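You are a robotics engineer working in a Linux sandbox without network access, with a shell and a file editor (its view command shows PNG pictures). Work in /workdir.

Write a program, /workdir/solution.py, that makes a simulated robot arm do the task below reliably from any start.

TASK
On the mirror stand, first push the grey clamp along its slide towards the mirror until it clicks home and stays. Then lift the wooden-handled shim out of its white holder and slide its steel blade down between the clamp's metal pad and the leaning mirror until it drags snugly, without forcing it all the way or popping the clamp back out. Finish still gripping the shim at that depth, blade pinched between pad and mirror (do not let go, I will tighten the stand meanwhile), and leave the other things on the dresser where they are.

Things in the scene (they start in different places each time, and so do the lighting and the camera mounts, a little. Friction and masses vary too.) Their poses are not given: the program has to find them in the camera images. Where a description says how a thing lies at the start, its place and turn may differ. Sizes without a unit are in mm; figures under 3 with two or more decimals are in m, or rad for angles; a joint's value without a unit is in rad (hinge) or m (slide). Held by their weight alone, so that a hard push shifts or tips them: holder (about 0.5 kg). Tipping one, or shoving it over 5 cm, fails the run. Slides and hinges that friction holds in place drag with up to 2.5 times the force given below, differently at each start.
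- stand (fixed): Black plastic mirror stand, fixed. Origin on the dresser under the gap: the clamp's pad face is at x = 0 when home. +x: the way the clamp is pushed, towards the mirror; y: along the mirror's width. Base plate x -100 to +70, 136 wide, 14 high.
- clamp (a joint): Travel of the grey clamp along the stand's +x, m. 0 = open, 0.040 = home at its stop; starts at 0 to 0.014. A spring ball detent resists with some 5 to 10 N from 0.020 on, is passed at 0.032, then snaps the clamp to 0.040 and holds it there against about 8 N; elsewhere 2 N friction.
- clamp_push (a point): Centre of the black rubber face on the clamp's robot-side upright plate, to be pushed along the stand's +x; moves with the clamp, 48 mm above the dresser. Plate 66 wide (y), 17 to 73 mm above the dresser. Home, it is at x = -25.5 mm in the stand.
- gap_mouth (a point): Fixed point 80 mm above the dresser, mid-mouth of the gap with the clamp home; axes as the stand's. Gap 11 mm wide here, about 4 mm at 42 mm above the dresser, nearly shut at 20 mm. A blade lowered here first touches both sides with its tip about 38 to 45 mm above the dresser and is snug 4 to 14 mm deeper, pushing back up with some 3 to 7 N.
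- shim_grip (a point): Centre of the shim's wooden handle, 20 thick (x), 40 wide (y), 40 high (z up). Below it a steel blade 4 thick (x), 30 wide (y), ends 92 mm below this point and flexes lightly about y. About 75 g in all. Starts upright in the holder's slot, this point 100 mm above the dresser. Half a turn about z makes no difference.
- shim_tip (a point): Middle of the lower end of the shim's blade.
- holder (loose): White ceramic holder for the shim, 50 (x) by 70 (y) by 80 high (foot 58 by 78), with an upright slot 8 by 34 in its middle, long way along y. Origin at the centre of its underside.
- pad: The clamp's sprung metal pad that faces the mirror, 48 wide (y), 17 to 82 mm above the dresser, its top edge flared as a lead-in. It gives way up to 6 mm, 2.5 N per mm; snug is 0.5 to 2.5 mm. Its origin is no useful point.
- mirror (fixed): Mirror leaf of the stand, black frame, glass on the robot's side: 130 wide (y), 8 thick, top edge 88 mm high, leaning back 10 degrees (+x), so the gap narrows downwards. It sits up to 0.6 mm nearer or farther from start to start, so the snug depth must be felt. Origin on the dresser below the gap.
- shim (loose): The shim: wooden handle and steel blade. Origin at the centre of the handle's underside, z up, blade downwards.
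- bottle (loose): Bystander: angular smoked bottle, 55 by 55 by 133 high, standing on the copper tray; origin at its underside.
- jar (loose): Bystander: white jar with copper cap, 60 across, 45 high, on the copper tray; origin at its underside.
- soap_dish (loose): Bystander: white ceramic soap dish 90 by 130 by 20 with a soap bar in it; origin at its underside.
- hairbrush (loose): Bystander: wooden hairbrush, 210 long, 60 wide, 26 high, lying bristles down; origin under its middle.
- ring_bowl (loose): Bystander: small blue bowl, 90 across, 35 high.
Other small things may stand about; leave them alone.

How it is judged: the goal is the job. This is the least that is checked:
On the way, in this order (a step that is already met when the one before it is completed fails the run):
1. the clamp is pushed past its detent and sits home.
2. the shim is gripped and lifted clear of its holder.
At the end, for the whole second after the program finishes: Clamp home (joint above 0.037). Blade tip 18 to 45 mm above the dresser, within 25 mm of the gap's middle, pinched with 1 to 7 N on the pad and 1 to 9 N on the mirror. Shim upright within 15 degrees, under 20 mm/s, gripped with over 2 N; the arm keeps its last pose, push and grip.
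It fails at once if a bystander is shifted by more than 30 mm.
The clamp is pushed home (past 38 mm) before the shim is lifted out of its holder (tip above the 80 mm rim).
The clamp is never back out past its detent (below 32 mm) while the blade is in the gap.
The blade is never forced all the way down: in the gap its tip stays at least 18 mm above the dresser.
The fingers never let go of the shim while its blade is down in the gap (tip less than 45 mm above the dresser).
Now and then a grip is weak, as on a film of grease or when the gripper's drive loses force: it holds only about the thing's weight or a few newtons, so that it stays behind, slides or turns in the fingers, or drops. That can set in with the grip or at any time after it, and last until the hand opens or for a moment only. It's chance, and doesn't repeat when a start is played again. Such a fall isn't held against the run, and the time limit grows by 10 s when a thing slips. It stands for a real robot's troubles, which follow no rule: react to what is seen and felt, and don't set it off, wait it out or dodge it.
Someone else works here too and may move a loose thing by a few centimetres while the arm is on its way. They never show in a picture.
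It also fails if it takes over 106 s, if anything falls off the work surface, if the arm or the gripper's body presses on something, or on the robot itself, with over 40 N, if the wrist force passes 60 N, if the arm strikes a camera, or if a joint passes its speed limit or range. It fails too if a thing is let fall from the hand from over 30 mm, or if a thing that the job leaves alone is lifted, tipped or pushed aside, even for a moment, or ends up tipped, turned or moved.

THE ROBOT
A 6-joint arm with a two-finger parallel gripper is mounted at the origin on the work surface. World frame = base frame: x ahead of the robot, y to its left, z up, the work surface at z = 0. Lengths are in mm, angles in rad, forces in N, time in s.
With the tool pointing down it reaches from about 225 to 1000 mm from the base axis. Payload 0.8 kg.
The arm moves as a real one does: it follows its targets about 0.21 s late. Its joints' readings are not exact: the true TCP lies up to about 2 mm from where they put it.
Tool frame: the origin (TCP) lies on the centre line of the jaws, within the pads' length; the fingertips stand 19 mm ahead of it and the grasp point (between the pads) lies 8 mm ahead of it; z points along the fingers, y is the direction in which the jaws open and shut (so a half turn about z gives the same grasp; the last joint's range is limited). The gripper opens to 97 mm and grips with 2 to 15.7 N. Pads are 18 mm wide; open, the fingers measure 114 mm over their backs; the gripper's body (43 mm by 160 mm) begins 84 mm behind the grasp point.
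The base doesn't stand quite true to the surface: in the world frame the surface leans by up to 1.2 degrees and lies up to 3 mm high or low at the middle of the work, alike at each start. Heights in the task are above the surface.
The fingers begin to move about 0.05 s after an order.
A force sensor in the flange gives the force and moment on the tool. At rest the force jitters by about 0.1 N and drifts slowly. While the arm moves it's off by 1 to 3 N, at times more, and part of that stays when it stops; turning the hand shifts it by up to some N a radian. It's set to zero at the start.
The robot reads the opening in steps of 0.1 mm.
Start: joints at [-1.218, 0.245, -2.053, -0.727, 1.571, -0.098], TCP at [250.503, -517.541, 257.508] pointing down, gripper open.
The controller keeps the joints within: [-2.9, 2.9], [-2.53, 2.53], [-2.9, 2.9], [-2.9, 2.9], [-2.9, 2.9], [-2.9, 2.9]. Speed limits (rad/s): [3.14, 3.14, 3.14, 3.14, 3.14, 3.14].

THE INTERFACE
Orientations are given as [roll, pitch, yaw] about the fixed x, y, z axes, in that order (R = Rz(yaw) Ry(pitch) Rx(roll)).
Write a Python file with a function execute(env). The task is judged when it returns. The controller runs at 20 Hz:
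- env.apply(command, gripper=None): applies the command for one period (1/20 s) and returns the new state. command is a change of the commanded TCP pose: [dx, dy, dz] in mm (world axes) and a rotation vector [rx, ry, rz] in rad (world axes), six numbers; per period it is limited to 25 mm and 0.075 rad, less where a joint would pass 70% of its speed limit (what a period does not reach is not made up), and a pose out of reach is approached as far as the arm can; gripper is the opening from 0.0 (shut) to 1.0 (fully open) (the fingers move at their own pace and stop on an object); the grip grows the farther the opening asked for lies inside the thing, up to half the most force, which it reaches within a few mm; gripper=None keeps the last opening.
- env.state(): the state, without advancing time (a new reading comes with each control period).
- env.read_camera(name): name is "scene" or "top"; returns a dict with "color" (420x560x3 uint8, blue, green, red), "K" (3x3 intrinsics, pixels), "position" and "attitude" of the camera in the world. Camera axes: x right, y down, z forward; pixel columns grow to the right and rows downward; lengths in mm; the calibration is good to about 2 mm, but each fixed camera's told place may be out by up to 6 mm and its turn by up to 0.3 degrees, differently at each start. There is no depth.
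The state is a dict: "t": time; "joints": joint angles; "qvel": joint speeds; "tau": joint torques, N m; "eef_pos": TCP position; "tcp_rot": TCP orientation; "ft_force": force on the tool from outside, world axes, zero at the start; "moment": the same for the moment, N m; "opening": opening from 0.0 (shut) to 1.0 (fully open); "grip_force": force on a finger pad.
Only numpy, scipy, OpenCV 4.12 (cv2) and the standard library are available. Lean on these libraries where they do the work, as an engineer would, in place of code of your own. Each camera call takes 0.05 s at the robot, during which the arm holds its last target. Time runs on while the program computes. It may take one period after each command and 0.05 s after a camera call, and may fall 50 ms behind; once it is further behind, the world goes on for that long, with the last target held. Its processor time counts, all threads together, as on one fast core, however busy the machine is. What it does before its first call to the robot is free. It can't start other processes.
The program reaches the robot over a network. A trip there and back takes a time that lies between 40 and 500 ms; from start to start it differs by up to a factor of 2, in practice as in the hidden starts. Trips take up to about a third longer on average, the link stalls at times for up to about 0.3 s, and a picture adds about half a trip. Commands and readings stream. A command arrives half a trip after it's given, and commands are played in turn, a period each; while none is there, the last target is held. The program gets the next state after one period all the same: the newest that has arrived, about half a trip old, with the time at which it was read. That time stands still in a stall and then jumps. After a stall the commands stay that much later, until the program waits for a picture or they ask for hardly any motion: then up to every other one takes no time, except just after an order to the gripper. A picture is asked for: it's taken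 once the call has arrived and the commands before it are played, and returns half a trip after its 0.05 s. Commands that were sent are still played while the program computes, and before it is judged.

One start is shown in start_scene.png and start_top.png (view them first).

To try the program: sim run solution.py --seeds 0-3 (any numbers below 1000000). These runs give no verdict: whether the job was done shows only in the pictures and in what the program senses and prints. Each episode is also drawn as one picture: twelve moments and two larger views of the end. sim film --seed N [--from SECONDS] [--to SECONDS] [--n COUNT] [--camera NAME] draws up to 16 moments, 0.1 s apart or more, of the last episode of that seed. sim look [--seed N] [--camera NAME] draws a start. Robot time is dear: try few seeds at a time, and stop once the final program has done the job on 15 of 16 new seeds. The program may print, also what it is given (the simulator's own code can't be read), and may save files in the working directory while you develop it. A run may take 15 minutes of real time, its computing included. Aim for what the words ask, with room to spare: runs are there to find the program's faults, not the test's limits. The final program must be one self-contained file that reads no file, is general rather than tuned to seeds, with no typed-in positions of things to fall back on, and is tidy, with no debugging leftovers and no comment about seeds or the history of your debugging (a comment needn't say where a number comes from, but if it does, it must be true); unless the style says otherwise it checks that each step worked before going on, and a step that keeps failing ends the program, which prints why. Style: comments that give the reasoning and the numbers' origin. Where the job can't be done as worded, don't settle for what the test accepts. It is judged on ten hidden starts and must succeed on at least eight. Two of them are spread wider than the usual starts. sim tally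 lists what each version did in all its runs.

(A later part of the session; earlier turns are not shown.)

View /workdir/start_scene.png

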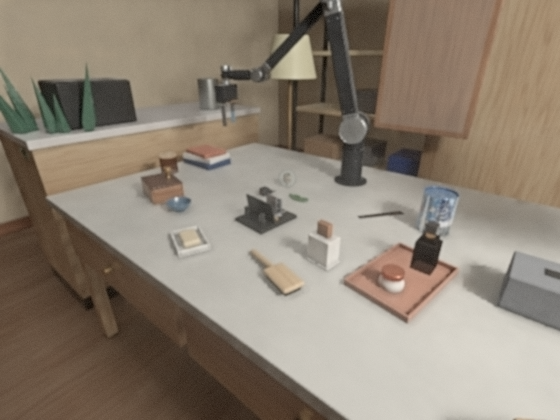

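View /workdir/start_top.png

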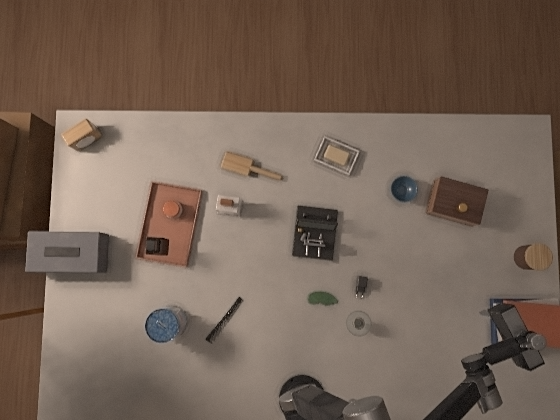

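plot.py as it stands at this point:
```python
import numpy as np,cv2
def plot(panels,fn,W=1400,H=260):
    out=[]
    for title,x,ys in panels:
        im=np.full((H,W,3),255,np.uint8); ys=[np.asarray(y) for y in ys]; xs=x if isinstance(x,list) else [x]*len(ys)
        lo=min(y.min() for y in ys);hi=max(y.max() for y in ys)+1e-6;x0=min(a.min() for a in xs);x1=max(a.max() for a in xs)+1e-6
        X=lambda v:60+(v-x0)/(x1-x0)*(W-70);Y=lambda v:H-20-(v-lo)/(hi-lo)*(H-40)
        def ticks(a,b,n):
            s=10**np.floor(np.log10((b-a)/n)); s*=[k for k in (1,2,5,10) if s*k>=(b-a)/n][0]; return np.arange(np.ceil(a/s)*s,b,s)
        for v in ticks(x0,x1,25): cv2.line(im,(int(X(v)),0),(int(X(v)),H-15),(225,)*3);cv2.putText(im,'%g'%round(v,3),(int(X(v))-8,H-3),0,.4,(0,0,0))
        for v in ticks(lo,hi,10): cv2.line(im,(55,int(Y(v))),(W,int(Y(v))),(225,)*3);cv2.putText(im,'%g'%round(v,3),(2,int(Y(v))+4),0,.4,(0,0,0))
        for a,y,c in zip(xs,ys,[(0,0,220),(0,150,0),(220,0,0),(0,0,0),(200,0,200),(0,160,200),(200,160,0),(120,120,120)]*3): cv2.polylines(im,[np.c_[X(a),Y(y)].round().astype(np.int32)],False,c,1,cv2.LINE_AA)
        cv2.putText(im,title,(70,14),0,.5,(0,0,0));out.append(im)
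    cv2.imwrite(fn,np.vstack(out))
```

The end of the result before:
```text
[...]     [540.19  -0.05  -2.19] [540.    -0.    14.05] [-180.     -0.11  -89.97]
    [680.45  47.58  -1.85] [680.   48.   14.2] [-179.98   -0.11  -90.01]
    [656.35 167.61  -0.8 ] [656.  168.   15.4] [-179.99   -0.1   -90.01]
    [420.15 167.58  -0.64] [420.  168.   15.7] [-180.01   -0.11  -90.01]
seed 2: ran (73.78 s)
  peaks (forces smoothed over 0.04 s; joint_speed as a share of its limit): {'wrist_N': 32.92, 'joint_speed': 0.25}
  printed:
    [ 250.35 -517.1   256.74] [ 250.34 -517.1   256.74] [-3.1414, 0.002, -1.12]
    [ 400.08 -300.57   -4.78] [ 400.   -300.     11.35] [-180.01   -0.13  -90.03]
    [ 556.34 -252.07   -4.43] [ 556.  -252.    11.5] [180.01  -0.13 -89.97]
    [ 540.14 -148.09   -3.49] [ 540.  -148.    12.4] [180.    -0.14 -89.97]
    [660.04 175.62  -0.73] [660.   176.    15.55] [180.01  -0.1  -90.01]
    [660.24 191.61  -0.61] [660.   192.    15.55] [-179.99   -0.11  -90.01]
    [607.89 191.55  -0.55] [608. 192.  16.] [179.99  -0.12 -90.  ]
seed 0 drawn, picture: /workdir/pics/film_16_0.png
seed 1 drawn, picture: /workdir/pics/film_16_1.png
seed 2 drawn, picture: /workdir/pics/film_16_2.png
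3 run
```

```bash
cd /workdir; python3 -c "
import numpy as np
P=np.array([[396.08,-300.58,-4.77],[564.13,-332.38,-5.16],[696.6,-27.98,-2.52],[700.51,-16.51,-2.43],[631.98,255.94,-0.04],[399.98,287.83,0.37],[436.14,-120.56,-3.18],[612.18,-120.42,-3.29],[540.19,-0.05,-2.19],[680.45,47.58,-1.85],[656.35,167.61,-0.8],[420.15,167.58,-0.64],[400.08,-300.57,-4.78],[556.34,-252.07,-4.43],[540.14,-148.09,-3.49],[660.04,175.62,-0.73],[660.24,191.61,-0.61],[607.89,191.55,-0.55]])
A=np.c_[np.ones(len(P)),P[:,:2]];c=np.linalg.lstsq(A,P[:,2],rcond=None)[0];print(c,np.abs(A@c-P[:,2]).max())"
cat > solution.py <<'E'
"""Push the mirror stand's clamp home, then wedge the shim between pad and mirror."""
import itertools

import cv2
import numpy as np
from scipy import ndimage, optimize, special
from scipy.spatial.transform import Rotation

PERIOD = 0.05
LEAN = Rotation.from_rotvec([0.0087, 0.0007, 0.0])
DRESSER_ORIGIN = np.array([0.0, 0.0, -1.8])
UP = np.array([0.0, 0.0, 1.0])

FULL_OPENING = 97.0
FINGERTIP = 19.0
FINGER_THICKNESS = 8.5
FINGER_WIDTH = 18.0

PLATE = ((-100.0, 70.0), (-68.0, 68.0), (0.0, 14.0))
HANDLE = ((-10.0, 10.0), (-20.0, 20.0), (-20.0, 20.0))
HANDLE_HEIGHT = 100.0
BLADE_REACH = 92.0
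PUSH_FACE_HOME = -25.5
CLAMP_HALF_WIDTH = 33.0
CLAMP_TOP = 73.0

TRAVEL_Z = 195.0
GRIP_Z = 105.0

AREA = ((200.0, 900.0), (-560.0, 560.0))
CELL = 4.0


class Failure(Exception):
    pass


def turn(yaw):
    return Rotation.from_euler("z", yaw).as_matrix()


def corners(box):
    return np.array(list(itertools.product(*box)))


class Frame:
    def __init__(self, x, y, yaw):
        self.origin = np.array([x, y, 0.0])
        self.yaw = yaw
        self.axes = turn(yaw)
        self.x, self.y = self.axes[:, 0], self.axes[:, 1]
        self.hand = Rotation.from_euler("xyz", [np.pi, 0.0, yaw - np.pi / 2])

    def at(self, x, y, z):
        return self.origin + self.axes @ [x, y, z]

    def local(self, point):
        return (point - self.origin) @ self.axes


class View:
    def __init__(self, shot, shift=0.0):
        bgr = shot["color"].astype(np.float32)
        self.K = np.asarray(shot["K"], float)
        self.R = (LEAN.inv() * Rotation.from_euler("xyz", shot["attitude"])).as_matrix()
        self.origin = LEAN.inv().apply(np.asarray(shot["position"]) - DRESSER_ORIGIN) + shift
        self.grey = bgr.mean(axis=2)
        self.red = np.log((bgr[..., 2] + 4) / (bgr[..., 1] + 4))

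    def project(self, points):
        q = (np.asarray(points, float) - self.origin) @ self.R
        return (q / q[..., 2:]) @ self.K[:2].T

    def on_plane(self, pixel, z):
        ray = self.R @ np.linalg.solve(self.K, [pixel[0], pixel[1], 1.0])
        return self.origin + ray * (z - self.origin[2]) / ray[2]

    def outline(self, box, pose, z):
        uv = self.project(corners(box) @ turn(pose[2]).T + [pose[0], pose[1], z])
        return uv[cv2.convexHull(uv.astype(np.float32), returnPoints=False)[:, 0]]

    def plan(self, image, z):
        x, y = np.meshgrid(np.arange(*AREA[0], CELL), np.arange(*AREA[1], CELL), indexing="ij")
        uv = self.project(np.stack([x, y, np.full_like(x, z)], -1)).astype(np.float32)
        return cv2.remap(image, uv, None, cv2.INTER_LINEAR, borderMode=cv2.BORDER_REPLICATE)


def inside(polygon, pixels):
    edge = np.roll(polygon, -1, axis=0) - polygon
    normal = np.stack([-edge[:, 1], edge[:, 0]], 1) / np.linalg.norm(edge, axis=1)[:, None]
    return (pixels @ normal.T - (polygon * normal).sum(1)).min(axis=-1)


def edge_points(view, polygon, reach):
    steps = np.arange(-reach - 1, reach + 1.01, 0.25)
    brightness = np.log(view.grey + 4)
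    found = []
    for a, b in zip(polygon, np.roll(polygon, -1, axis=0)):
        length = np.linalg.norm(b - a)
        if length < 10:
            continue
        along = (b - a) / length
        out = np.array([along[1], -along[0]])
        base = a + np.arange(2, length - 2)[:, None] * along
        grid = base[:, None] + steps[:, None] * out
        profile = ndimage.map_coordinates(brightness, [grid[..., 1], grid[..., 0]], order=1, mode="nearest")
        rise = ndimage.gaussian_filter1d(profile, 2.0, axis=1, order=1)[:, 4:-4]
        weight = np.clip(rise - 0.7 * rise.max(1, keepdims=True), 0, None) + 1e-9
        found.append(base + ((weight * steps[4:-4]).sum(1) / weight.sum(1))[:, None] * out)
    return np.vstack(found)


def find_stand(top):
    grey, red = top.plan(top.grey, 7.0), top.plan(top.red, 7.0)
    dresser = cv2.blur(cv2.morphologyEx(grey, cv2.MORPH_CLOSE, np.ones((61, 61))), (31, 31))
    neutral = np.abs(cv2.blur(red, (3, 3)) - np.median(red)) < 0.12
    black = (np.clip((0.72 - grey / dresser) / 0.2, 0, 1) * neutral).astype(np.float32)
    grid = np.stack(np.meshgrid(*[np.arange(-32, 33) * CELL] * 2, indexing="ij"), -1)
    half, middle = np.ptp(PLATE, axis=1)[:2] / 2, np.mean(PLATE[0])
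    matches = []
    for yaw in np.radians(np.arange(-90, 90, 6)):
        beyond = (np.abs(grid @ turn(yaw)[:2, :2]) - half).max(axis=-1)
        core, rim, round_it = beyond <= -22, (beyond > -22) & (beyond < -2), (beyond > 4) & (beyond < 20)
        kernel = 0.3 * core / core.sum() + 0.7 * rim / rim.sum() - round_it / round_it.sum()
        _, score, _, (j, i) = cv2.minMaxLoc(cv2.filter2D(black, -1, kernel.astype(np.float32)))
        matches.append((score, AREA[0][0] + i * CELL, AREA[1][0] + j * CELL, yaw))
    score, x, y, yaw = max(matches)
    if score < 0.45:
        return None
    if x * np.cos(yaw) + y * np.sin(yaw) < 0:
        yaw -= np.copysign(np.pi, yaw)
    pose = np.array([x - middle * np.cos(yaw), y - middle * np.sin(yaw), yaw])
    for reach in (4.0, 2.0, 2.0):
        points = edge_points(top, top.outline(PLATE, pose, 0.0), reach)
        fit = optimize.least_squares(lambda p: inside(top.outline(PLATE, p, 0.0), points) + p[3], [*pose, 0.0],
                                     loss="cauchy", f_scale=0.3, x_scale=[1, 1, 0.01, 0.3])
        pose = fit.x[:3]
    return Frame(*pose) if np.median(np.abs(fit.fun)) < 0.5 else None


def find_handle(top):
    red = top.red - np.median(top.plan(top.red, 0.0))
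    mask = (cv2.GaussianBlur(red, (0, 0), 0.7) > 0.10).astype(np.uint8)
    count, labels, stats, centres = cv2.connectedComponentsWithStats(mask)
    fits = []
    for i in range(1, count):
        centre = top.on_plane(centres[i], HANDLE_HEIGHT)
        in_area = all(lo < c < hi for c, (lo, hi) in zip(centre, AREA))
        if not (in_area and 50 < stats[i, cv2.CC_STAT_AREA] < 200):
            continue
        rows, columns = np.nonzero(labels == i)
        short = np.linalg.eigh(np.cov(columns, rows))[1][:, 0]
        across = top.on_plane(centres[i] + short, HANDLE_HEIGHT) - centre
        guess = [centre[0], centre[1], np.arctan(across[1] / across[0])]
        pixels = np.rint(centres[i]).astype(int) + np.mgrid[-14:15, -14:15].reshape(2, -1).T
        pixels = pixels[inside(top.outline(HANDLE, guess, HANDLE_HEIGHT), pixels) > -3.5]
        seen = red[pixels[:, 1], pixels[:, 0]]

        def misfit(p):
            depth = inside(top.outline(HANDLE, p, HANDLE_HEIGHT), pixels) + p[3]
            return p[4] + p[5] * special.ndtr(depth / 0.7) - seen

        fit = optimize.least_squares(misfit, [*guess, 0.0, 0.0, 0.2], loss="soft_l1", f_scale=0.03,
                                     x_scale=[1, 1, 0.03, 0.3, 0.02, 0.02], max_nfev=20)
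        swell, ground, contrast = fit.x[3:]
        error = np.sqrt(np.mean(fit.fun ** 2)) / max(contrast, 1e-3)
        if abs(swell) < 1.0 and abs(ground) < 0.06 and contrast > 0.12 and error < 0.22:
            fits.append((error, *fit.x[:3]))
    return Frame(*min(fits)[1:]) if fits else None


def handle_drift(before, after, handle):
    outline = before.outline(HANDLE, [*handle.origin[:2], handle.yaw], HANDLE_HEIGHT)
    size = tuple(int(n) for n in np.ptp(outline, axis=0) + 7)
    centre = tuple(np.rint(outline.mean(axis=0)))
    template = cv2.getRectSubPix(before.red, size, centre)
    window = cv2.getRectSubPix(after.red, (size[0] + 6, size[1] + 6), centre)
    _, score, _, place = cv2.minMaxLoc(cv2.matchTemplate(window, template, cv2.TM_CCOEFF_NORMED))
    return score, np.hypot(place[0] - 3, place[1] - 3)


class Arm:
    def __init__(self, env):
        self.env = env
        self.trace = []
        self.read(env.state())
        self.target, self.attitude = self.pos.copy(), self.rot

    def read(self, state):
        self.t = state["t"]
        self.pos = LEAN.inv().apply(np.asarray(state["eef_pos"]) - DRESSER_ORIGIN)
        self.rot = LEAN.inv() * Rotation.from_euler("xyz", state["tcp_rot"])
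        self.force = LEAN.inv().apply(np.array(state["ft_force"]))
        self.opening = state["opening"] * FULL_OPENING
        self.squeeze = state["grip_force"]
        if not self.trace or self.t > self.trace[-1][0]:
            self.trace.append(np.array([self.t, *self.pos, *self.force]))
            self.stale = 0
        else:
            self.stale += 1

    def recent(self, seconds):
        rows = np.array(self.trace[-int(seconds / PERIOD) - 8:])
        rows = rows[rows[:, 0] >= self.t - seconds]
        return rows[:, 1:4], rows[:, 4:7]

    def step(self, shift=(0.0, 0.0, 0.0), spin=(0.0, 0.0, 0.0), opening=None):
        self.target = self.target + shift
        self.attitude = Rotation.from_rotvec(spin) * self.attitude
        gripper = None if opening is None else opening / FULL_OPENING
        self.read(self.env.apply([*LEAN.apply(shift), *LEAN.apply(spin)], gripper))

    def wait(self, seconds, opening=None):
        for _ in range(round(seconds / PERIOD)):
            self.step(opening=opening)

    def move(self, point, attitude=None, speed=330.0, opening=None, stop=None):
        shift = point - self.target
        spin = np.zeros(3) if attitude is None else (attitude * self.attitude.inv()).as_rotvec()
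        distance = np.linalg.norm(shift)
        seconds = max(np.pi / 2 * max(distance / speed, np.linalg.norm(spin) / 1.1), np.sqrt(distance / 160.0), 0.2)
        phase = np.linspace(0.0, np.pi, int(np.ceil(seconds / PERIOD)) + 1)
        for share in np.diff((1 - np.cos(phase)) / 2):
            self.step(shift * share, spin * share, opening)
            if stop and stop():
                return False
        return True

    def settle(self, stop=None):
        start = self.t
        self.wait(0.4)
        for _ in range(50):
            self.step()
            if stop and stop():
                return None
            places, forces = self.recent(0.25)
            if self.t > start + 0.7 and len(places) >= 4 and np.ptp(places, axis=0).max() < 0.15:
                break
        return forces.mean(axis=0)

    def arrive(self, point, attitude=None, **options):
        self.move(point, attitude, **options)
        force = self.settle()
        if np.linalg.norm(self.pos - self.target) > 4.0:
            raise Failure(f"the hand stopped at {self.pos.round()} short of {self.target.round()}")
        self.target, self.attitude = self.pos.copy(), self.rot
        self.move(point, attitude)
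        return force

    def creep(self, direction, speed, distance, stop):
        start = self.target.copy()
        while (self.target - start) @ direction < distance:
            self.step(direction * speed * PERIOD * (self.stale < 2))
            if stop():
                return True
        return self.settle(stop) is None

    def look(self, camera, shift=0.0):
        return View(self.env.read_camera(camera), shift)


def push_clamp(arm, stand):
    z = 62.0
    arm.move(stand.at(-92, 0, TRAVEL_Z), stand.hand, opening=0.0)
    zero = arm.arrive(stand.at(-92, 0, z), stand.hand, speed=200.0)
    push = lambda: (zero - arm.force) @ stand.x
    home = PUSH_FACE_HOME - FINGER_THICKNESS

    def at_stop():
        places, forces = arm.recent(1.2)
        still = (arm.pos - places) @ stand.x < 0.5
        return push() > 9 and np.ptp(forces[still] @ stand.x) > 7.5 or push() > 23

    arm.creep(stand.x, 25.0, 92 + home - 24, lambda: push() > 10)
    if not arm.creep(stand.x, 7.0, 45.0, at_stop):
        raise Failure("the clamp met no stop")
    error_x = stand.local(arm.pos)[0] - home
    print("stop", push(), error_x)
    stand.origin += error_x * stand.x

    side = -CLAMP_HALF_WIDTH - FINGER_WIDTH / 2
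    arm.move(stand.at(home - 7, 0, z))
    arm.move(stand.at(home - 7, side - 17, z + 10))
    arm.move(stand.at(-23, side - 17, z + 10))
    zero = arm.settle()
    if not arm.creep(stand.y, 7.0, 32.0, lambda: (zero - arm.force) @ stand.y > 3.0):
        raise Failure("the clamp's side was not felt")
    error_y = stand.local(arm.pos)[1] - side
    stand.origin += error_y * stand.y
    print("side", error_y, arm.t)
    arm.move(stand.at(-23, side - 6, z + 10))
    arm.move(stand.at(-23, side - 6, TRAVEL_Z))
    return error_x * stand.x + error_y * stand.y


def grip_shim(arm, handle, shift):
    for _ in range(4):
        top = arm.look("top", shift) if handle is None else None
        side = 1.0 if handle.origin[1] > arm.nadir[1] else -1.0
        arm.move(handle.at(0, side * 95, TRAVEL_Z), handle.hand, opening=60.0)
        arm.wait(0.2)
        before = arm.look("scene")
        found = find_handle(arm.look("top", shift))
        if found is None:
            print("no handle")
            continue
        print("handle moved", found.origin - handle.origin, found.yaw - handle.yaw)
        handle = found
        arm.move(handle.at(0, 0, 170), handle.hand)
        zero = arm.arrive(handle.at(0, 0, 160), handle.hand)
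        score, drift = handle_drift(before, arm.look("scene"), handle)
        print("drift", score, drift, arm.t)
        if score < 0.8 or drift > 1.1:
            continue
        arm.move(handle.at(0, 0, GRIP_Z), speed=70.0)
        zero = arm.settle()
        for opening in np.arange(60, 12, -2.0):
            arm.step(opening=opening)
        arm.wait(0.8, 0.0)
        print("gripped", arm.opening, arm.squeeze, (arm.force - zero) @ handle.axes, arm.t)
        return handle


def insert(arm, stand, handle):
    length = GRIP_Z - HANDLE_HEIGHT + BLADE_REACH
    zero = arm.settle()
    arm.move(arm.target - 0.8 * UP)
    print("press", arm.settle() - zero)
    arm.move(handle.at(0, 0, length + 120), speed=150.0)
    arm.move(stand.at(-20, 0, length + 120), stand.hand)
    zero = arm.arrive(stand.at(-20, 0, length + CLAMP_TOP + 3), stand.hand, speed=40.0)
    hit = arm.creep(-UP, 1.5, 8.0, lambda: arm.force[2] - zero[2] > 2)
    print("clamp top", hit, arm.pos[2] - length, arm.settle() - zero, arm.t)
    arm.move(stand.at(-20, 0, length + 97))
    arm.move(stand.at(5.5, 0, length + 97))
    arm.move(stand.at(5.5, 0, length + 72), speed=40.0)
    zero = arm.arrive(stand.at(3, 0, length + 52), speed=40.0)
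    arm.creep(-UP, 3.0, 20.0, lambda: arm.force[2] - zero[2] > 6)
    print("end", arm.settle() - zero, arm.pos[2] - length, arm.opening, arm.squeeze, arm.t)


def execute(env):
    arm = Arm(env)
    top = arm.look("top")
    arm.nadir = top.origin
    stand, handle = find_stand(top), find_handle(top)
    print(stand.origin, stand.yaw, handle.origin, handle.yaw)
    shift = push_clamp(arm, stand)
    handle.origin += shift
    handle = grip_shim(arm, handle, shift)
    insert(arm, stand, handle)
    arm.dev = stand, handle
E
cat > dev.py <<'E'
import pickle,time,traceback,numpy as np
np.set_printoptions(precision=2,suppress=True,linewidth=200)
G={}
exec(open('/workdir/solution.py').read(),G)
class Spy:
    def __init__(s,env): s.env=env;s.log=[];s.pics=[];s.cmd=np.array(env.state()['eef_pos'])
    def state(s): return s.env.state()
    def apply(s,c,gripper=None):
        r=s.env.apply(c,gripper); s.cmd=s.cmd+c[:3]
        s.log.append([r['t'],*s.cmd,*r['eef_pos'],*r['ft_force'],r['opening']*97,r['grip_force'],*r['tcp_rot'],*r['moment']]); return r
    def read_camera(s,n):
        r=s.env.read_camera(n); s.pics.append((n,r,s.env.state())); return r
def execute(env):
    s=Spy(env)
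    try: G['execute'](s)
    except Exception: print(traceback.format_exc())
    s.read_camera('scene');s.read_camera('top')
    fn='/workdir/data/run_%d.pkl'%(time.time()*1000%1e9); print(fn)
    pickle.dump((np.array(s.log),s.pics),open(fn,'wb'))
E
sim run dev.py --seeds 0-2
```

```text
[-1.91453609e+00 -5.36882403e-04  8.76771752e-03] 0.03081313066303626
seed 0: ran (53.06 s, 0.1 s of it while the program computed)
  peaks (forces smoothed over 0.04 s; joint_speed as a share of its limit): {'wrist_N': 20.71, 'joint_speed': 0.4}
  printed:
    [514.24  27.82   0.  ] -0.3408930510624289 [ 506.89 -135.      0.  ] 0.22648676739676551
    stop 10.207707434177895 -1.8632209606457906
    side -4.476367818174339 17.2083
    handle moved [ 0.08 -0.29  0.  ] 0.003605328000840985
    drift 0.9981904625892639 0.0 23.3
    gripped 19.99871582435791 7.84989058971405 [-0.41 -0.23 -0.36] 28.1167
    press [-3.64  1.53  7.06]
    clamp top True 72.41674595253303 [-0.31 -1.3   6.56] 38.75
    end [-0.01  0.1   3.45] 31.781789199021688 19.99871582435791 7.850423455238342 50.625
    /workdir/data/run_221675351.pkl
seed 1: ran (53.18 s, 0.11 s of it while the program computed)
  peaks (forces smoothed over 0.04 s; joint_speed as a share of its limit): {'wrist_N': 25.69, 'joint_speed': 0.27}
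  printed:
    [ 489.88 -257.08    0.  ] 0.3147755110671445 [644.6  266.97   0.  ] -0.12578558704773443
    stop 9.582794973410243 4.269427889472215
    side -13.195274272807396 15.45
    handle moved [ 0.27 -0.06  0.  ] -0.013256023845547305
    drift 0.9960287809371948 0.0 23.85
    gripped 19.99871582435791 6.911845654249191 [-0.14 -0.28  0.05] 28.725
    press [-0.56  0.34  0.41]
    clamp top True 73.89453675981477 [-0.62  1.91  6.65] 40.0917
    end [-0.6  -0.22  7.68] 34.97813189755621 19.99871582435791 7.851379215717316 50.6667
    /workdir/data/run_221678279.pkl
seed 2: ran (53.76 s, 0.1 s of it while the program computed)
  peaks (forces smoothed over 0.04 s; joint_speed as a share of its limit): {'wrist_N': 24.26, 'joint_speed': 0.37}
  printed:
    [531.5   61.51   0.  ] -0.2868435448583993 [ 690.63 -113.6     0.  ] -0.41755201559631444
    stop 9.231819472235985 -3.7623667811170023
    side -2.3806911224473595 17.8167
    handle moved [0.02 0.02 0.  ] -0.00883538807662343
    drift 0.9971310496330261 0.0 24.6
    gripped 19.99871582435791 7.837067395448685 [0.2  0.02 0.25] 29.425
    press [-0.79  0.3   1.3 ]
    clamp top True 74.30914890429989 [ 0.03 -1.11  6.85] 39.2083
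    end [-0.29  0.46  4.42] 31.839990755493147 19.99871582435791 7.850900888442993 51.2417
    /workdir/data/run_221678366.pkl
seed 0 drawn, picture: /workdir/pics/film_19_0.png
seed 1 drawn, picture: /workdir/pics/film_19_1.png
seed 2 drawn, picture: /workdir/pics/film_19_2.png
3 run
```

```bash
cd /workdir; cat > t4.py <<'E'
import sys,pickle,numpy as np
from plot import plot
P=[]
for fn in sys.argv[2:]:
    L,pics=pickle.load(open(fn,'rb')); t=L[:,0]; m=t>float(sys.argv[1])
    f=L[m,7:10]-L[m,7:10][0]
    P+=[(fn+' f',t[m],list(np.clip(f,-10,10).T)+[L[m,11]]),('z',t[m],[L[m,6],L[m,10]+100])]
    e=t>t[-1]-8.5
    P+=[('f(z)',L[e,6],list((L[e,7:10]-L[e,7:10][5]).T))]
plot(P,'pics/z.png',H=190)
E
python3 t4.py 26 data/run_221675351.pkl data/run_221678279.pkl data/run_221678366.pkl
```

View /workdir/pics/z.png

View /workdir/pics/film_19_1.png

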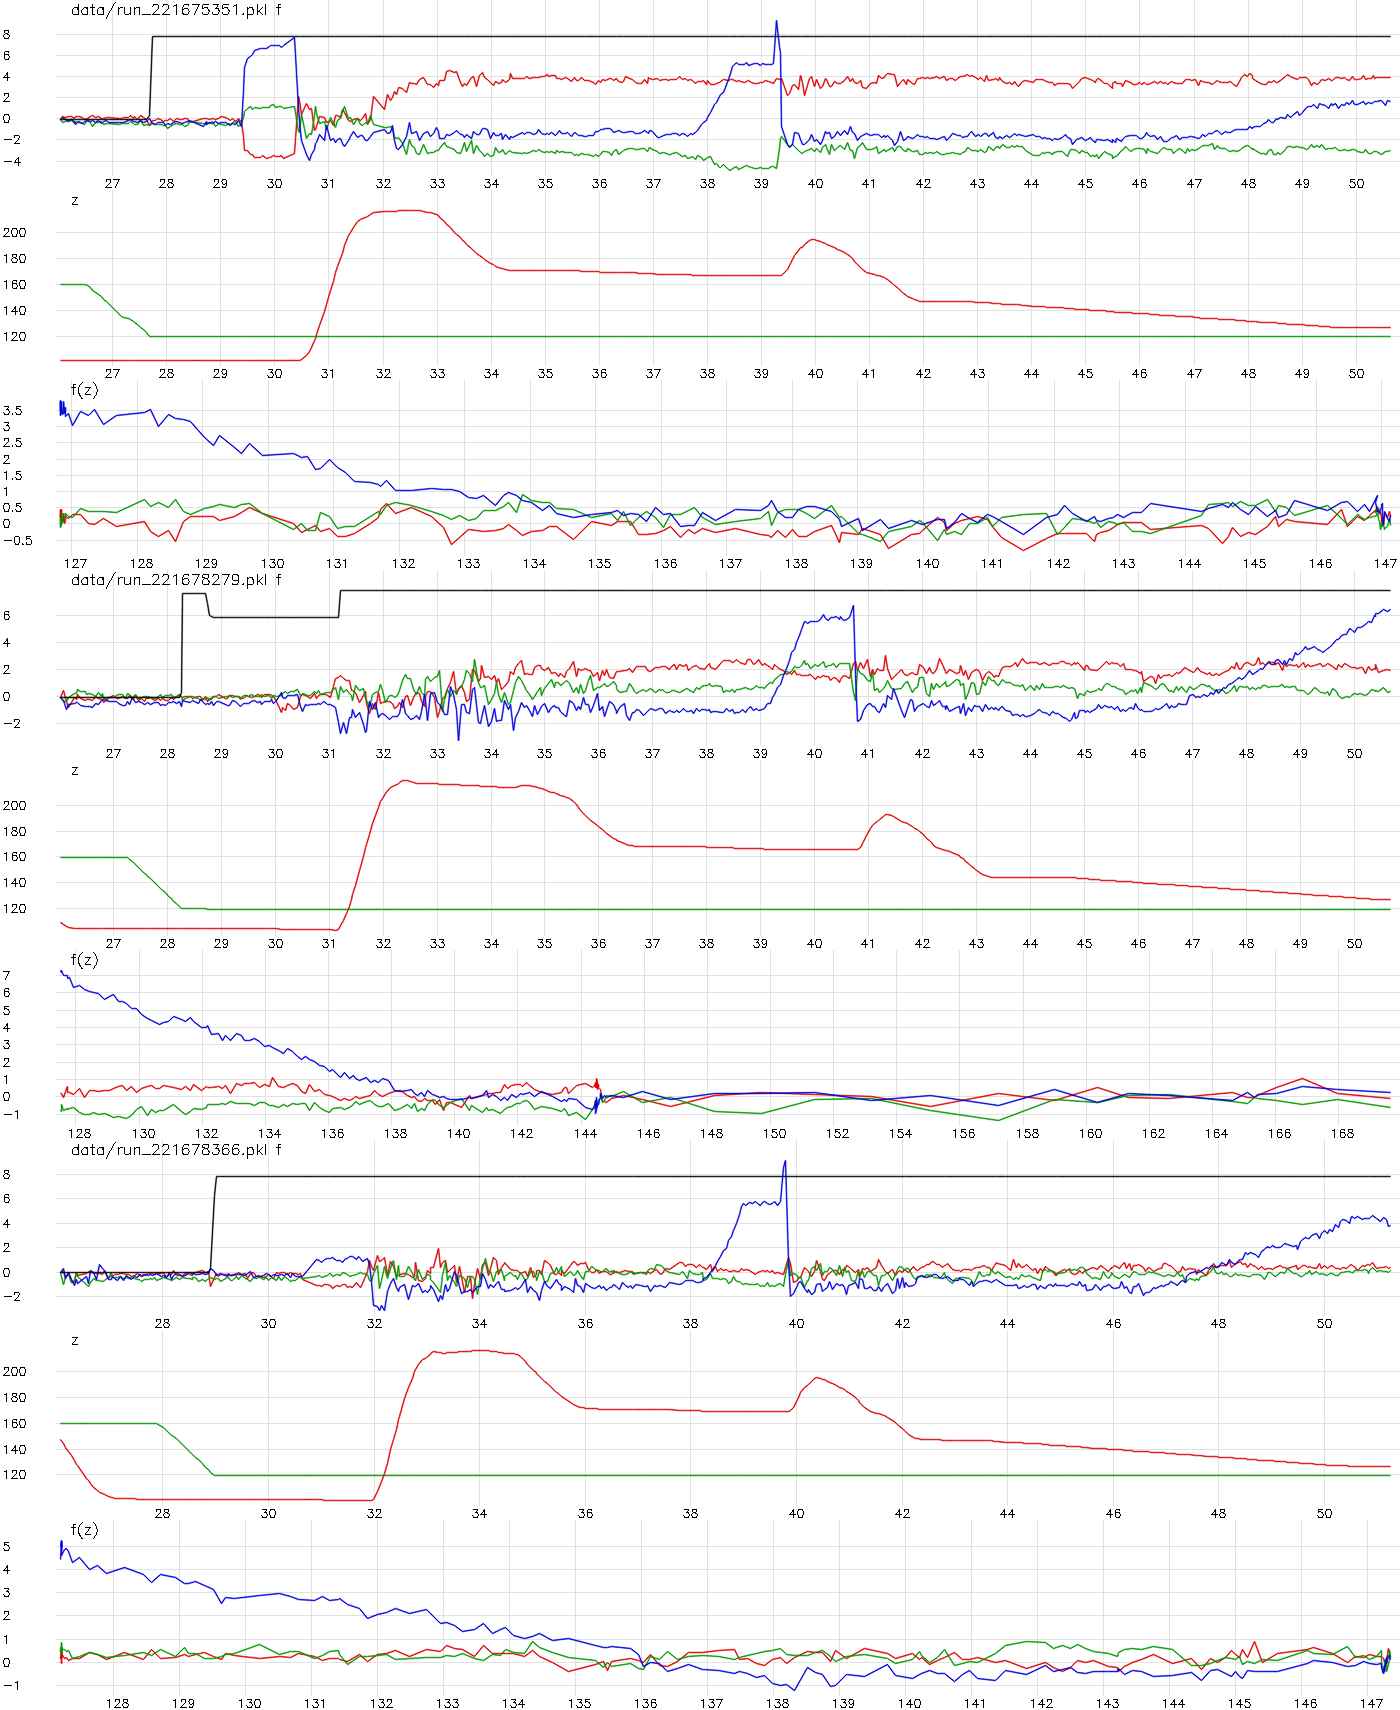

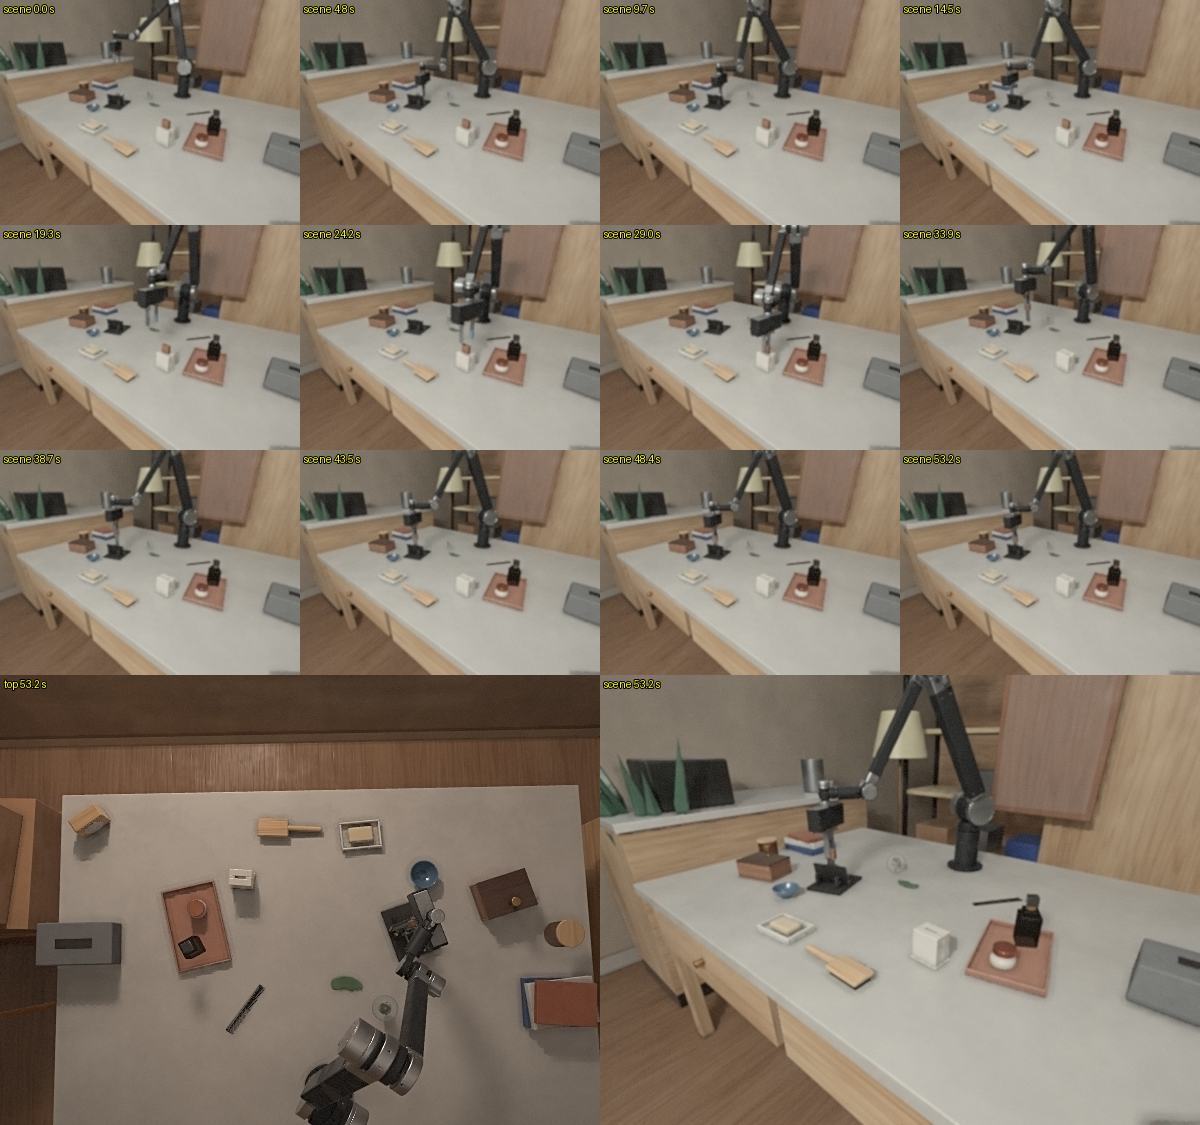

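```bash
cd /workdir; python3 -c "
import pickle,numpy as np,cv2
np.set_printoptions(precision=2,suppress=True,linewidth=200)
G={};exec(open('solution.py').read(),G)
ims=[]
for fn,a,b in (('221675351',27.5,30.8),('221678279',28,31.6),('221678366',28.7,32.3)):
    L,pics=pickle.load(open(f'data/run_{fn}.pkl','rb'));t=L[:,0]
    i0=np.nonzero(t>a)[0][0]
    for i in np.nonzero((t>a)&(t<b))[0][::3]: print(round(t[i],2),L[i,3].round(2),L[i,4:7],L[i,7:10]-L[i0,7:10],L[i,10:12],(L[i,15:]-L[i0,15:])*10)
    print()
    n,sh,s=pics[-2];v=G['View'](sh);u=v.project(s['eef_pos']-[0,0,20]);ims.append(cv2.resize(cv2.getRectSubPix(sh['color'],(70,80),tuple(u)),None,fx=7,fy=7,interpolation=2))
cv2.imwrite('pics/z.png',np.hstack(ims))
"
```

View /workdir/pics/z.png

```text
27.51 100.82 [ 503.82 -139.63  101.59] [0. 0. 0.] [27.09  0.  ] [0. 0. 0.]
27.68 100.82 [ 503.8  -139.66  101.59] [-1.03 -0.49  0.18] [20.38  0.35] [-0.28  1.14  0.2 ]
27.82 100.82 [ 503.82 -139.64  101.6 ] [-0.33 -0.4  -0.2 ] [20.    7.85] [0.15 0.11 0.05]
27.96 100.82 [ 503.81 -139.64  101.59] [-0.55 -0.49 -0.5 ] [20.    7.85] [-0.14  0.17  0.12]
28.12 100.82 [ 503.81 -139.64  101.59] [-0.65 -0.41 -0.21] [20.    7.85] [-0.05  0.35  0.04]
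28.28 100.82 [ 503.81 -139.64  101.59] [-0.4  -0.43 -0.33] [20.    7.85] [ 0.05  0.3  -0.01]
28.42 100.82 [ 503.81 -139.64  101.59] [-0.69 -0.18 -0.01] [20.    7.85] [0.06 0.26 0.21]
28.42 100.82 [ 503.81 -139.64  101.59] [-0.69 -0.18 -0.01] [20.    7.85] [0.06 0.26 0.21]
28.72 100.82 [ 503.81 -139.64  101.59] [-0.37 -0.4  -0.12] [20.    7.85] [0.09 0.16 0.11]
28.84 100.82 [ 503.82 -139.64  101.59] [-0.3  -0.1  -0.29] [20.    7.85] [0.   0.16 0.3 ]
29.0 100.14 [ 503.81 -139.64  101.59] [-0.16 -0.38 -0.23] [20.    7.85] [-0.05  0.37  0.14]
29.17 100.02 [ 503.81 -139.64  101.59] [-0.48 -0.52 -0.36] [20.    7.85] [0.14 0.23 0.12]
29.32 100.02 [ 503.82 -139.64  101.6 ] [-0.32 -0.57 -0.04] [20.    7.85] [-0.04  0.3   0.12]
29.43 100.02 [ 503.93 -139.67  101.58] [-3.39  0.83  5.  ] [20.    7.85] [2.78 5.83 0.11]
29.58 100.02 [ 504.01 -139.7   101.56] [-3.71  0.97  6.24] [20.    7.85] [3.11 6.28 0.36]
29.77 100.02 [ 504.02 -139.7   101.56] [-3.83  1.22  6.76] [20.    7.85] [3.45 7.27 0.24]
29.92 101.95 [ 504.02 -139.7   101.56] [-4.01  1.38  7.07] [20.    7.85] [3.39 7.15 0.26]
30.08 111.68 [ 504.02 -139.7   101.56] [-3.88  1.29  7.09] [20.    7.85] [3.64 7.3  0.29]
30.15 128.22 [ 504.02 -139.7   101.56] [-4.11  1.06  7.11] [20.    7.85] [3.54 7.2  0.4 ]
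30.35 149.06 [ 504.   -139.7   101.55] [-3.62  1.25  7.81] [20.    7.85] [3.23 6.84 0.26]
30.49 171.02 [ 501.59 -138.75  102.28] [ 0.09  0.55 -1.88] [20.    7.85] [0.42 0.09 0.08]
30.68 190.75 [ 500.02 -138.22  111.96] [ 0.6  -1.35 -3.24] [20.    7.85] [-2.77 -3.04  0.31]
30.77 205.26 [ 500.66 -138.4   121.94] [-1.12  0.61 -2.14] [20.    7.85] [0.14 0.19 0.22]

28.02 104.15 [653.24 254.34 104.92] [0. 0. 0.] [30.  0.] [0. 0. 0.]
28.16 104.15 [653.24 254.35 104.92] [ 0.28 -0.09 -0.06] [24.3  0. ] [-0.03  0.09 -0.04]
28.28 104.15 [653.25 254.34 104.93] [ 0.17 -0.33  0.09] [20.38  7.64] [-0.23 -0.26 -0.11]
28.45 104.15 [653.24 254.35 104.92] [ 0.16 -0.04  0.13] [20.38  7.64] [-0.18 -0.19 -0.09]
28.61 104.15 [653.24 254.35 104.93] [ 0.28 -0.34  0.2 ] [20.38  7.64] [-0.24 -0.22  0.14]
28.72 104.15 [653.24 254.35 104.93] [-0.08 -0.16 -0.12] [20.    6.91] [ 0.05 -0.32  0.22]
28.85 104.15 [653.24 254.35 104.93] [ 0.25 -0.08 -0.24] [20.    5.88] [-0.11 -0.19  0.12]
29.06 104.15 [653.25 254.34 104.92] [ 0.11 -0.06 -0.19] [20.    5.88] [ 0.05 -0.27  0.28]
29.2 104.15 [653.25 254.35 104.93] [ 0.33 -0.13  0.15] [20.    5.88] [-0.05 -0.13  0.09]
29.35 104.15 [653.25 254.35 104.93] [ 0.19 -0.28 -0.32] [20.    5.88] [ 0.01 -0.25  0.17]
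29.5 104.04 [653.24 254.35 104.92] [ 0.24 -0.06 -0.06] [20.    5.88] [-0.07 -0.34  0.11]
29.66 103.35 [653.24 254.35 104.92] [ 0.4  -0.04 -0.03] [20.    5.88] [0.12 0.04 0.12]
29.78 103.35 [653.25 254.35 104.93] [ 0.4  -0.06  0.02] [20.    5.88] [-0.08 -0.2  -0.07]
29.92 103.35 [653.25 254.35 104.93] [ 0.38 -0.17  0.19] [20.    5.88] [-0.15 -0.21  0.14]
30.1 103.35 [653.3  254.46 104.72] [-0.93  0.04  0.7 ] [20.    5.88] [0.07 1.32 0.09]
30.22 103.35 [653.3  254.45 104.25] [-0.21  0.15  0.48] [20.    5.88] [0.26 0.84 0.25]
30.41 103.35 [653.3  254.45 104.17] [-0.56  0.44  0.57] [20.    5.88] [ 0.09  0.96 -0.  ]
30.54 105.27 [653.19 254.76 104.17] [ 0.36  0.07 -0.14] [20.    5.88] [-0.83 -0.38 -0.06]
30.72 115.01 [653.14 254.9  104.17] [ 0.47  0.33 -0.14] [20.    5.88] [-0.77 -0.14  0.  ]
30.83 131.55 [653.14 254.91 104.17] [ 0.41  0.1  -0.18] [20.    5.88] [-0.8  -0.49  0.01]
30.97 152.39 [653.14 254.91 104.17] [ 0.34  0.22 -0.17] [20.    5.88] [-0.83 -0.31  0.03]
31.16 174.35 [651.53 254.37 104.6 ] [ 1.66 -0.28 -1.52] [20.    5.88] [-0.64 -4.15  0.13]
31.31 194.08 [649.61 253.87 116.54] [ 1.47  0.48 -2.29] [20.    7.85] [ 0.21 -3.12  0.13]
31.42 208.59 [649.55 253.85 131.22] [ 0.74 -0.35 -0.51] [20.    7.85] [-0.1  -2.68  0.29]

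28.73 100.76 [ 686.42 -115.45  101.53] [0. 0. 0.] [29.11  0.  ] [0. 0. 0.]
28.9 100.76 [ 686.38 -115.46  101.52] [-1.37  0.14  0.42] [22.28  0.32] [0.03 1.06 0.1 ]
29.04 100.76 [ 686.41 -115.46  101.53] [-0.48  0.09 -0.1 ] [20.    7.84] [-0.19 -0.36  0.08]
29.21 100.76 [ 686.41 -115.46  101.53] [-0.35  0.13 -0.22] [20.    7.84] [-0.18 -0.33 -0.02]
29.32 100.76 [ 686.41 -115.46  101.53] [-0.38 -0.07 -0.19] [20.    7.84] [ 0.02 -0.18 -0.05]
29.48 100.76 [ 686.4  -115.46  101.52] [-0.35  0.37 -0.11] [20.    7.84] [-0.13 -0.47 -0.05]
29.65 100.76 [ 686.41 -115.46  101.53] [-0.25 -0.13  0.12] [20.    7.84] [-0.13 -0.17 -0.04]
29.8 100.76 [ 686.41 -115.46  101.54] [-0.42  0.13 -0.27] [20.    7.84] [-0.05 -0.26  0.12]
29.95 100.76 [ 686.41 -115.46  101.53] [-0.51  0.2  -0.01] [20.    7.84] [ 0.04 -0.37 -0.08]
30.09 100.76 [ 686.41 -115.45  101.53] [-0.64  0.08 -0.12] [20.    7.84] [-0.07 -0.38 -0.23]
30.24 100.36 [ 686.41 -115.46  101.53] [-0.18 -0.1  -0.12] [20.    7.85] [-0.33 -0.43 -0.08]
30.4 99.96 [ 686.41 -115.46  101.53] [-0.2  -0.13 -0.35] [20.    7.85] [-0.4  -0.35 -0.11]
30.55 99.96 [ 686.41 -115.46  101.53] [-0.31  0.16 -0.22] [20.    7.85] [-0.23 -0.42 -0.19]
30.63 99.96 [ 686.41 -115.46  101.53] [-0.73  0.1  -0.29] [20.    7.85] [-0.12 -0.34 -0.12]
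30.63 99.96 [ 686.41 -115.46  101.53] [-0.73  0.1  -0.29] [20.    7.85] [-0.12 -0.34 -0.12]
30.99 99.96 [ 686.51 -115.46  100.91] [-1.29  0.12  0.92] [20.    7.85] [ 0.75  1.48 -0.07]
31.14 99.96 [ 686.51 -115.46  100.84] [-1.29  0.49  1.18] [20.    7.85] [0.75 1.6  0.1 ]
31.28 100.44 [ 686.51 -115.46  100.82] [-1.26  0.43  1.05] [20.    7.85] [ 0.91  1.49 -0.02]
31.44 107.51 [ 686.52 -115.46  100.82] [-1.19  0.46  1.2 ] [20.    7.85] [ 0.75  1.71 -0.03]
31.58 122.02 [ 686.51 -115.46  100.8 ] [-1.4   0.35  1.36] [20.    7.85] [0.95 1.83 0.14]
31.72 141.76 [ 686.52 -115.46  100.81] [-1.45  0.6   1.24] [20.    7.85] [ 0.89  1.44 -0.03]
31.91 163.72 [ 685.95 -115.47  100.49] [ 0.79 -0.1   0.74] [20.    7.85] [-0.75 -2.93  0.04]
32.06 184.55 [ 683.63 -114.89  107.12] [ 1.19  1.18 -2.68] [20.    7.85] [-1.09 -2.91 -0.4 ]
32.18 201.1 [ 682.45 -114.57  121.11] [ 1.    1.02 -3.03] [20.    7.85] [-0.87 -2.82 -0.38]
```

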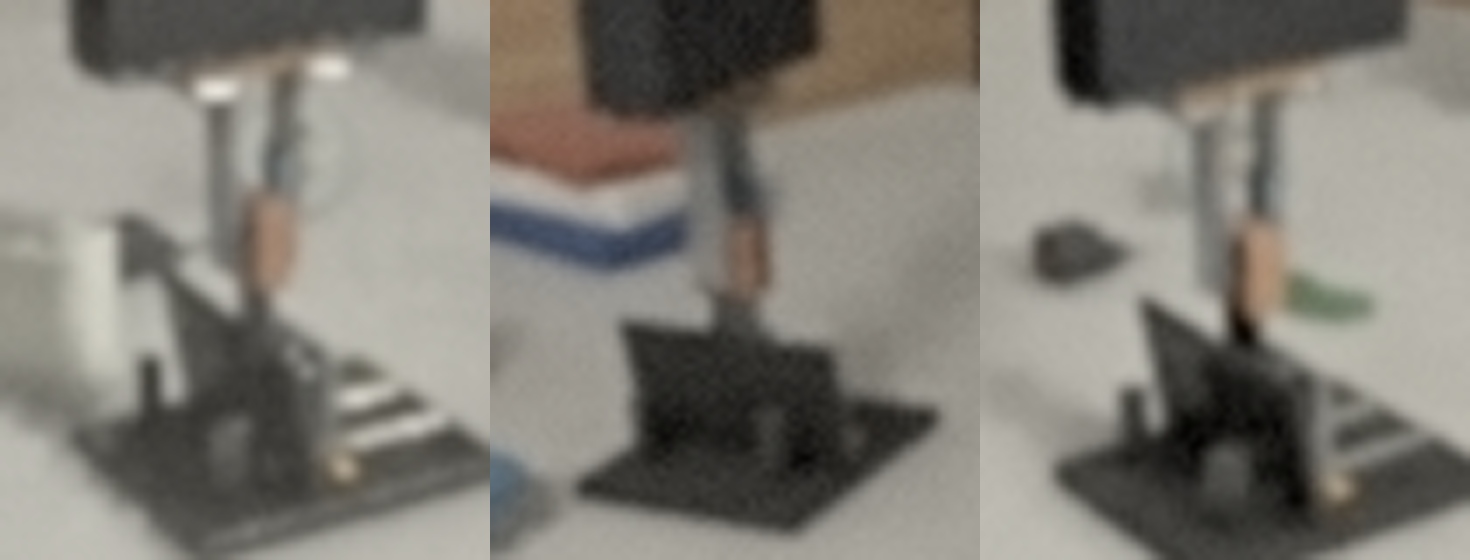

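```bash
cd /workdir; sim run dev.py --seeds 3-8 | grep -v drawn | tee out.txt; python3 t4.py 26 $(grep -o 'data/run_.*pkl' out.txt | head -3); cp pics/z.png pics/z2.png;  python3 t4.py 26 $(grep -o 'data/run_.*pkl' out.txt | tail -3)
```

```text
seed 3: ran (55.34 s, 0.11 s of it while the program computed)
  peaks (forces smoothed over 0.04 s; joint_speed as a share of its limit): {'wrist_N': 29.24, 'joint_speed': 0.3}
  printed:
    [640.46  21.78   0.  ] -0.007113523957989802 [ 495.52 -142.45    0.  ] -0.2519257713909071
    stop 10.460256243807395 0.3948844115786798
    side 3.983694760928657 19.0583
    handle moved [-0.12 -0.17  0.  ] -0.00805173945153842
    drift 0.9969452619552612 0.0 25.0833
    gripped 19.99871582435791 7.8432597219944 [-1.64 -0.07  4.03] 29.9167
    press [-2.79  1.78  5.06]
    clamp top True 72.22339043718881 [ 0.2  -0.56  6.47] 40.575
    end [ 0.32 -0.14  4.45] 31.79603068186995 19.99871582435791 7.849069833755493 52.8417
    /workdir/data/run_221765830.pkl
seed 4: ran (56.51 s, 0.12 s of it while the program computed)
  peaks (forces smoothed over 0.04 s; joint_speed as a share of its limit): {'wrist_N': 21.13, 'joint_speed': 0.37}
  printed:
    [547.88 222.27   0.  ] -0.2962421698141111 [ 516.02 -177.14    0.  ] -0.32157394940759854
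    stop 10.006129576634232 4.705131973298435
    side -3.5207700280122225 19.075
    handle moved [-0.07 -0.05  0.  ] 0.003383894282035005
    drift 0.9970870018005371 0.0 25.7167
    gripped 20.125289975144984 4.915802031755447 [ 0.35  0.   -0.11] 30.425
    press [-2.77  1.03  6.4 ]
    clamp top True 72.34845910176315 [-0.32 -1.92  6.7 ] 41.8833
    end [ 0.32 -0.2   3.81] 31.904738005390385 19.99871582435791 7.8506384789943695 54.2
    /workdir/data/run_221765496.pkl
seed 5: ran (53.22 s, 0.12 s of it while the program computed)
  peaks (forces smoothed over 0.04 s; joint_speed as a share of its limit): {'wrist_N': 24.94, 'joint_speed': 0.27}
  printed:
    [ 518.8 -125.1    0. ] 0.14232745783326653 [510.53  89.29   0.  ] -0.0326483922898174
    stop 9.94261512777322 3.0983004906548146
    side -2.5394501837139174 17.6167
    handle moved [-0.19  0.06  0.  ] -0.010115105183337136
    drift 0.9983670711517334 0.0 23.3167
    gripped 19.99871582435791 7.850313037633896 [-0.46  0.2   0.29] 28.175
    press [-3.95 -0.73  6.96]
    clamp top True 71.97929235319853 [-0.34  0.97  6.75] 39.175
    end [ 0.   -0.23  6.74] 31.98563029856018 19.99871582435791 7.850041687488556 50.725
    /workdir/data/run_221762645.pkl
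seed 6: ran (56.31 s, 0.11 s of it while the program computed)
  peaks (forces smoothed over 0.04 s; joint_speed as a share of its limit): {'wrist_N': 24.92, 'joint_speed': 0.35}
  printed:
    [512.48 123.6    0.  ] -0.08645507980016127 [539.34 -58.4    0.  ] -0.1628325269718316
    stop 9.176978835038517 2.3260254082047602
    side 0.7445699666433114 19.6
    handle moved [-0.09 -0.27  0.  ] 0.04418388979194911
    drift 0.9964749813079834 0.0 25.6833
    gripped 20.378438276719137 7.71899588406086 [-2.84 -0.46  4.12] 30.6
    press [-1.9   0.69  3.39]
    clamp top True 72.1979705206715 [-0.55 -0.57  6.34] 41.375
    end [0.03 0.39 5.9 ] 32.03103467352082 19.99871582435791 7.849830687046051 53.7417
    /workdir/data/run_221765057.pkl
seed 7: ran (54.53 s, 0.1 s of it while the program computed)
  peaks (forces smoothed over 0.04 s; joint_speed as a share of its limit): {'wrist_N': 40.13, 'joint_speed': 0.32}
  printed:
    [ 669.55 -105.84    0.  ] -0.18949714532418718 [492.42 239.58   0.  ] 0.3220860767070658
    stop 13.959730178785207 -2.5245109104086083
    side -1.308075330082957 17.4833
    handle moved [-0.05  0.38  0.  ] 0.003239479551563229
    drift 0.9967460632324219 0.0 24.3667
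    gripped 19.99871582435791 7.839260995388031 [-0.14  0.11  0.09] 29.1667
    press [-4.56 -1.29  7.61]
    clamp top True 72.22227905108224 [0.15 0.63 6.51] 40.5333
    end [ 0.22 -0.47  6.29] 31.97190245459302 19.99871582435791 7.850837409496307 52.225
    /workdir/data/run_221805112.pkl
seed 8: ran (57.88 s, 0.11 s of it while the program computed)
  peaks (forces smoothed over 0.04 s; joint_speed as a share of its limit): {'wrist_N': 24.06, 'joint_speed': 0.3}
  printed:
    [463.66 105.03   0.  ] 0.19744156672469818 [ 491.18 -130.43    0.  ] -0.12780960614933495
    stop 9.183303806207896 3.8473208698172563
    side 4.174678466502073 20.7417
    handle moved [-0.1  -0.96  0.  ] 0.006207346656674717
    drift 0.9892724752426147 0.0 27.1917
    gripped 19.99871582435791 7.85002201795578 [ 0.08  0.33 -0.34] 32.025
    press [-3.86  1.32  7.41]
    clamp top True 72.26473635131785 [-0.16  0.17  7.32] 42.9333
    end [-0.53 -0.4   5.36] 31.844809455076415 19.99871582435791 7.8504131734371185 55.1667
    /workdir/data/run_221809721.pkl
6 run
```

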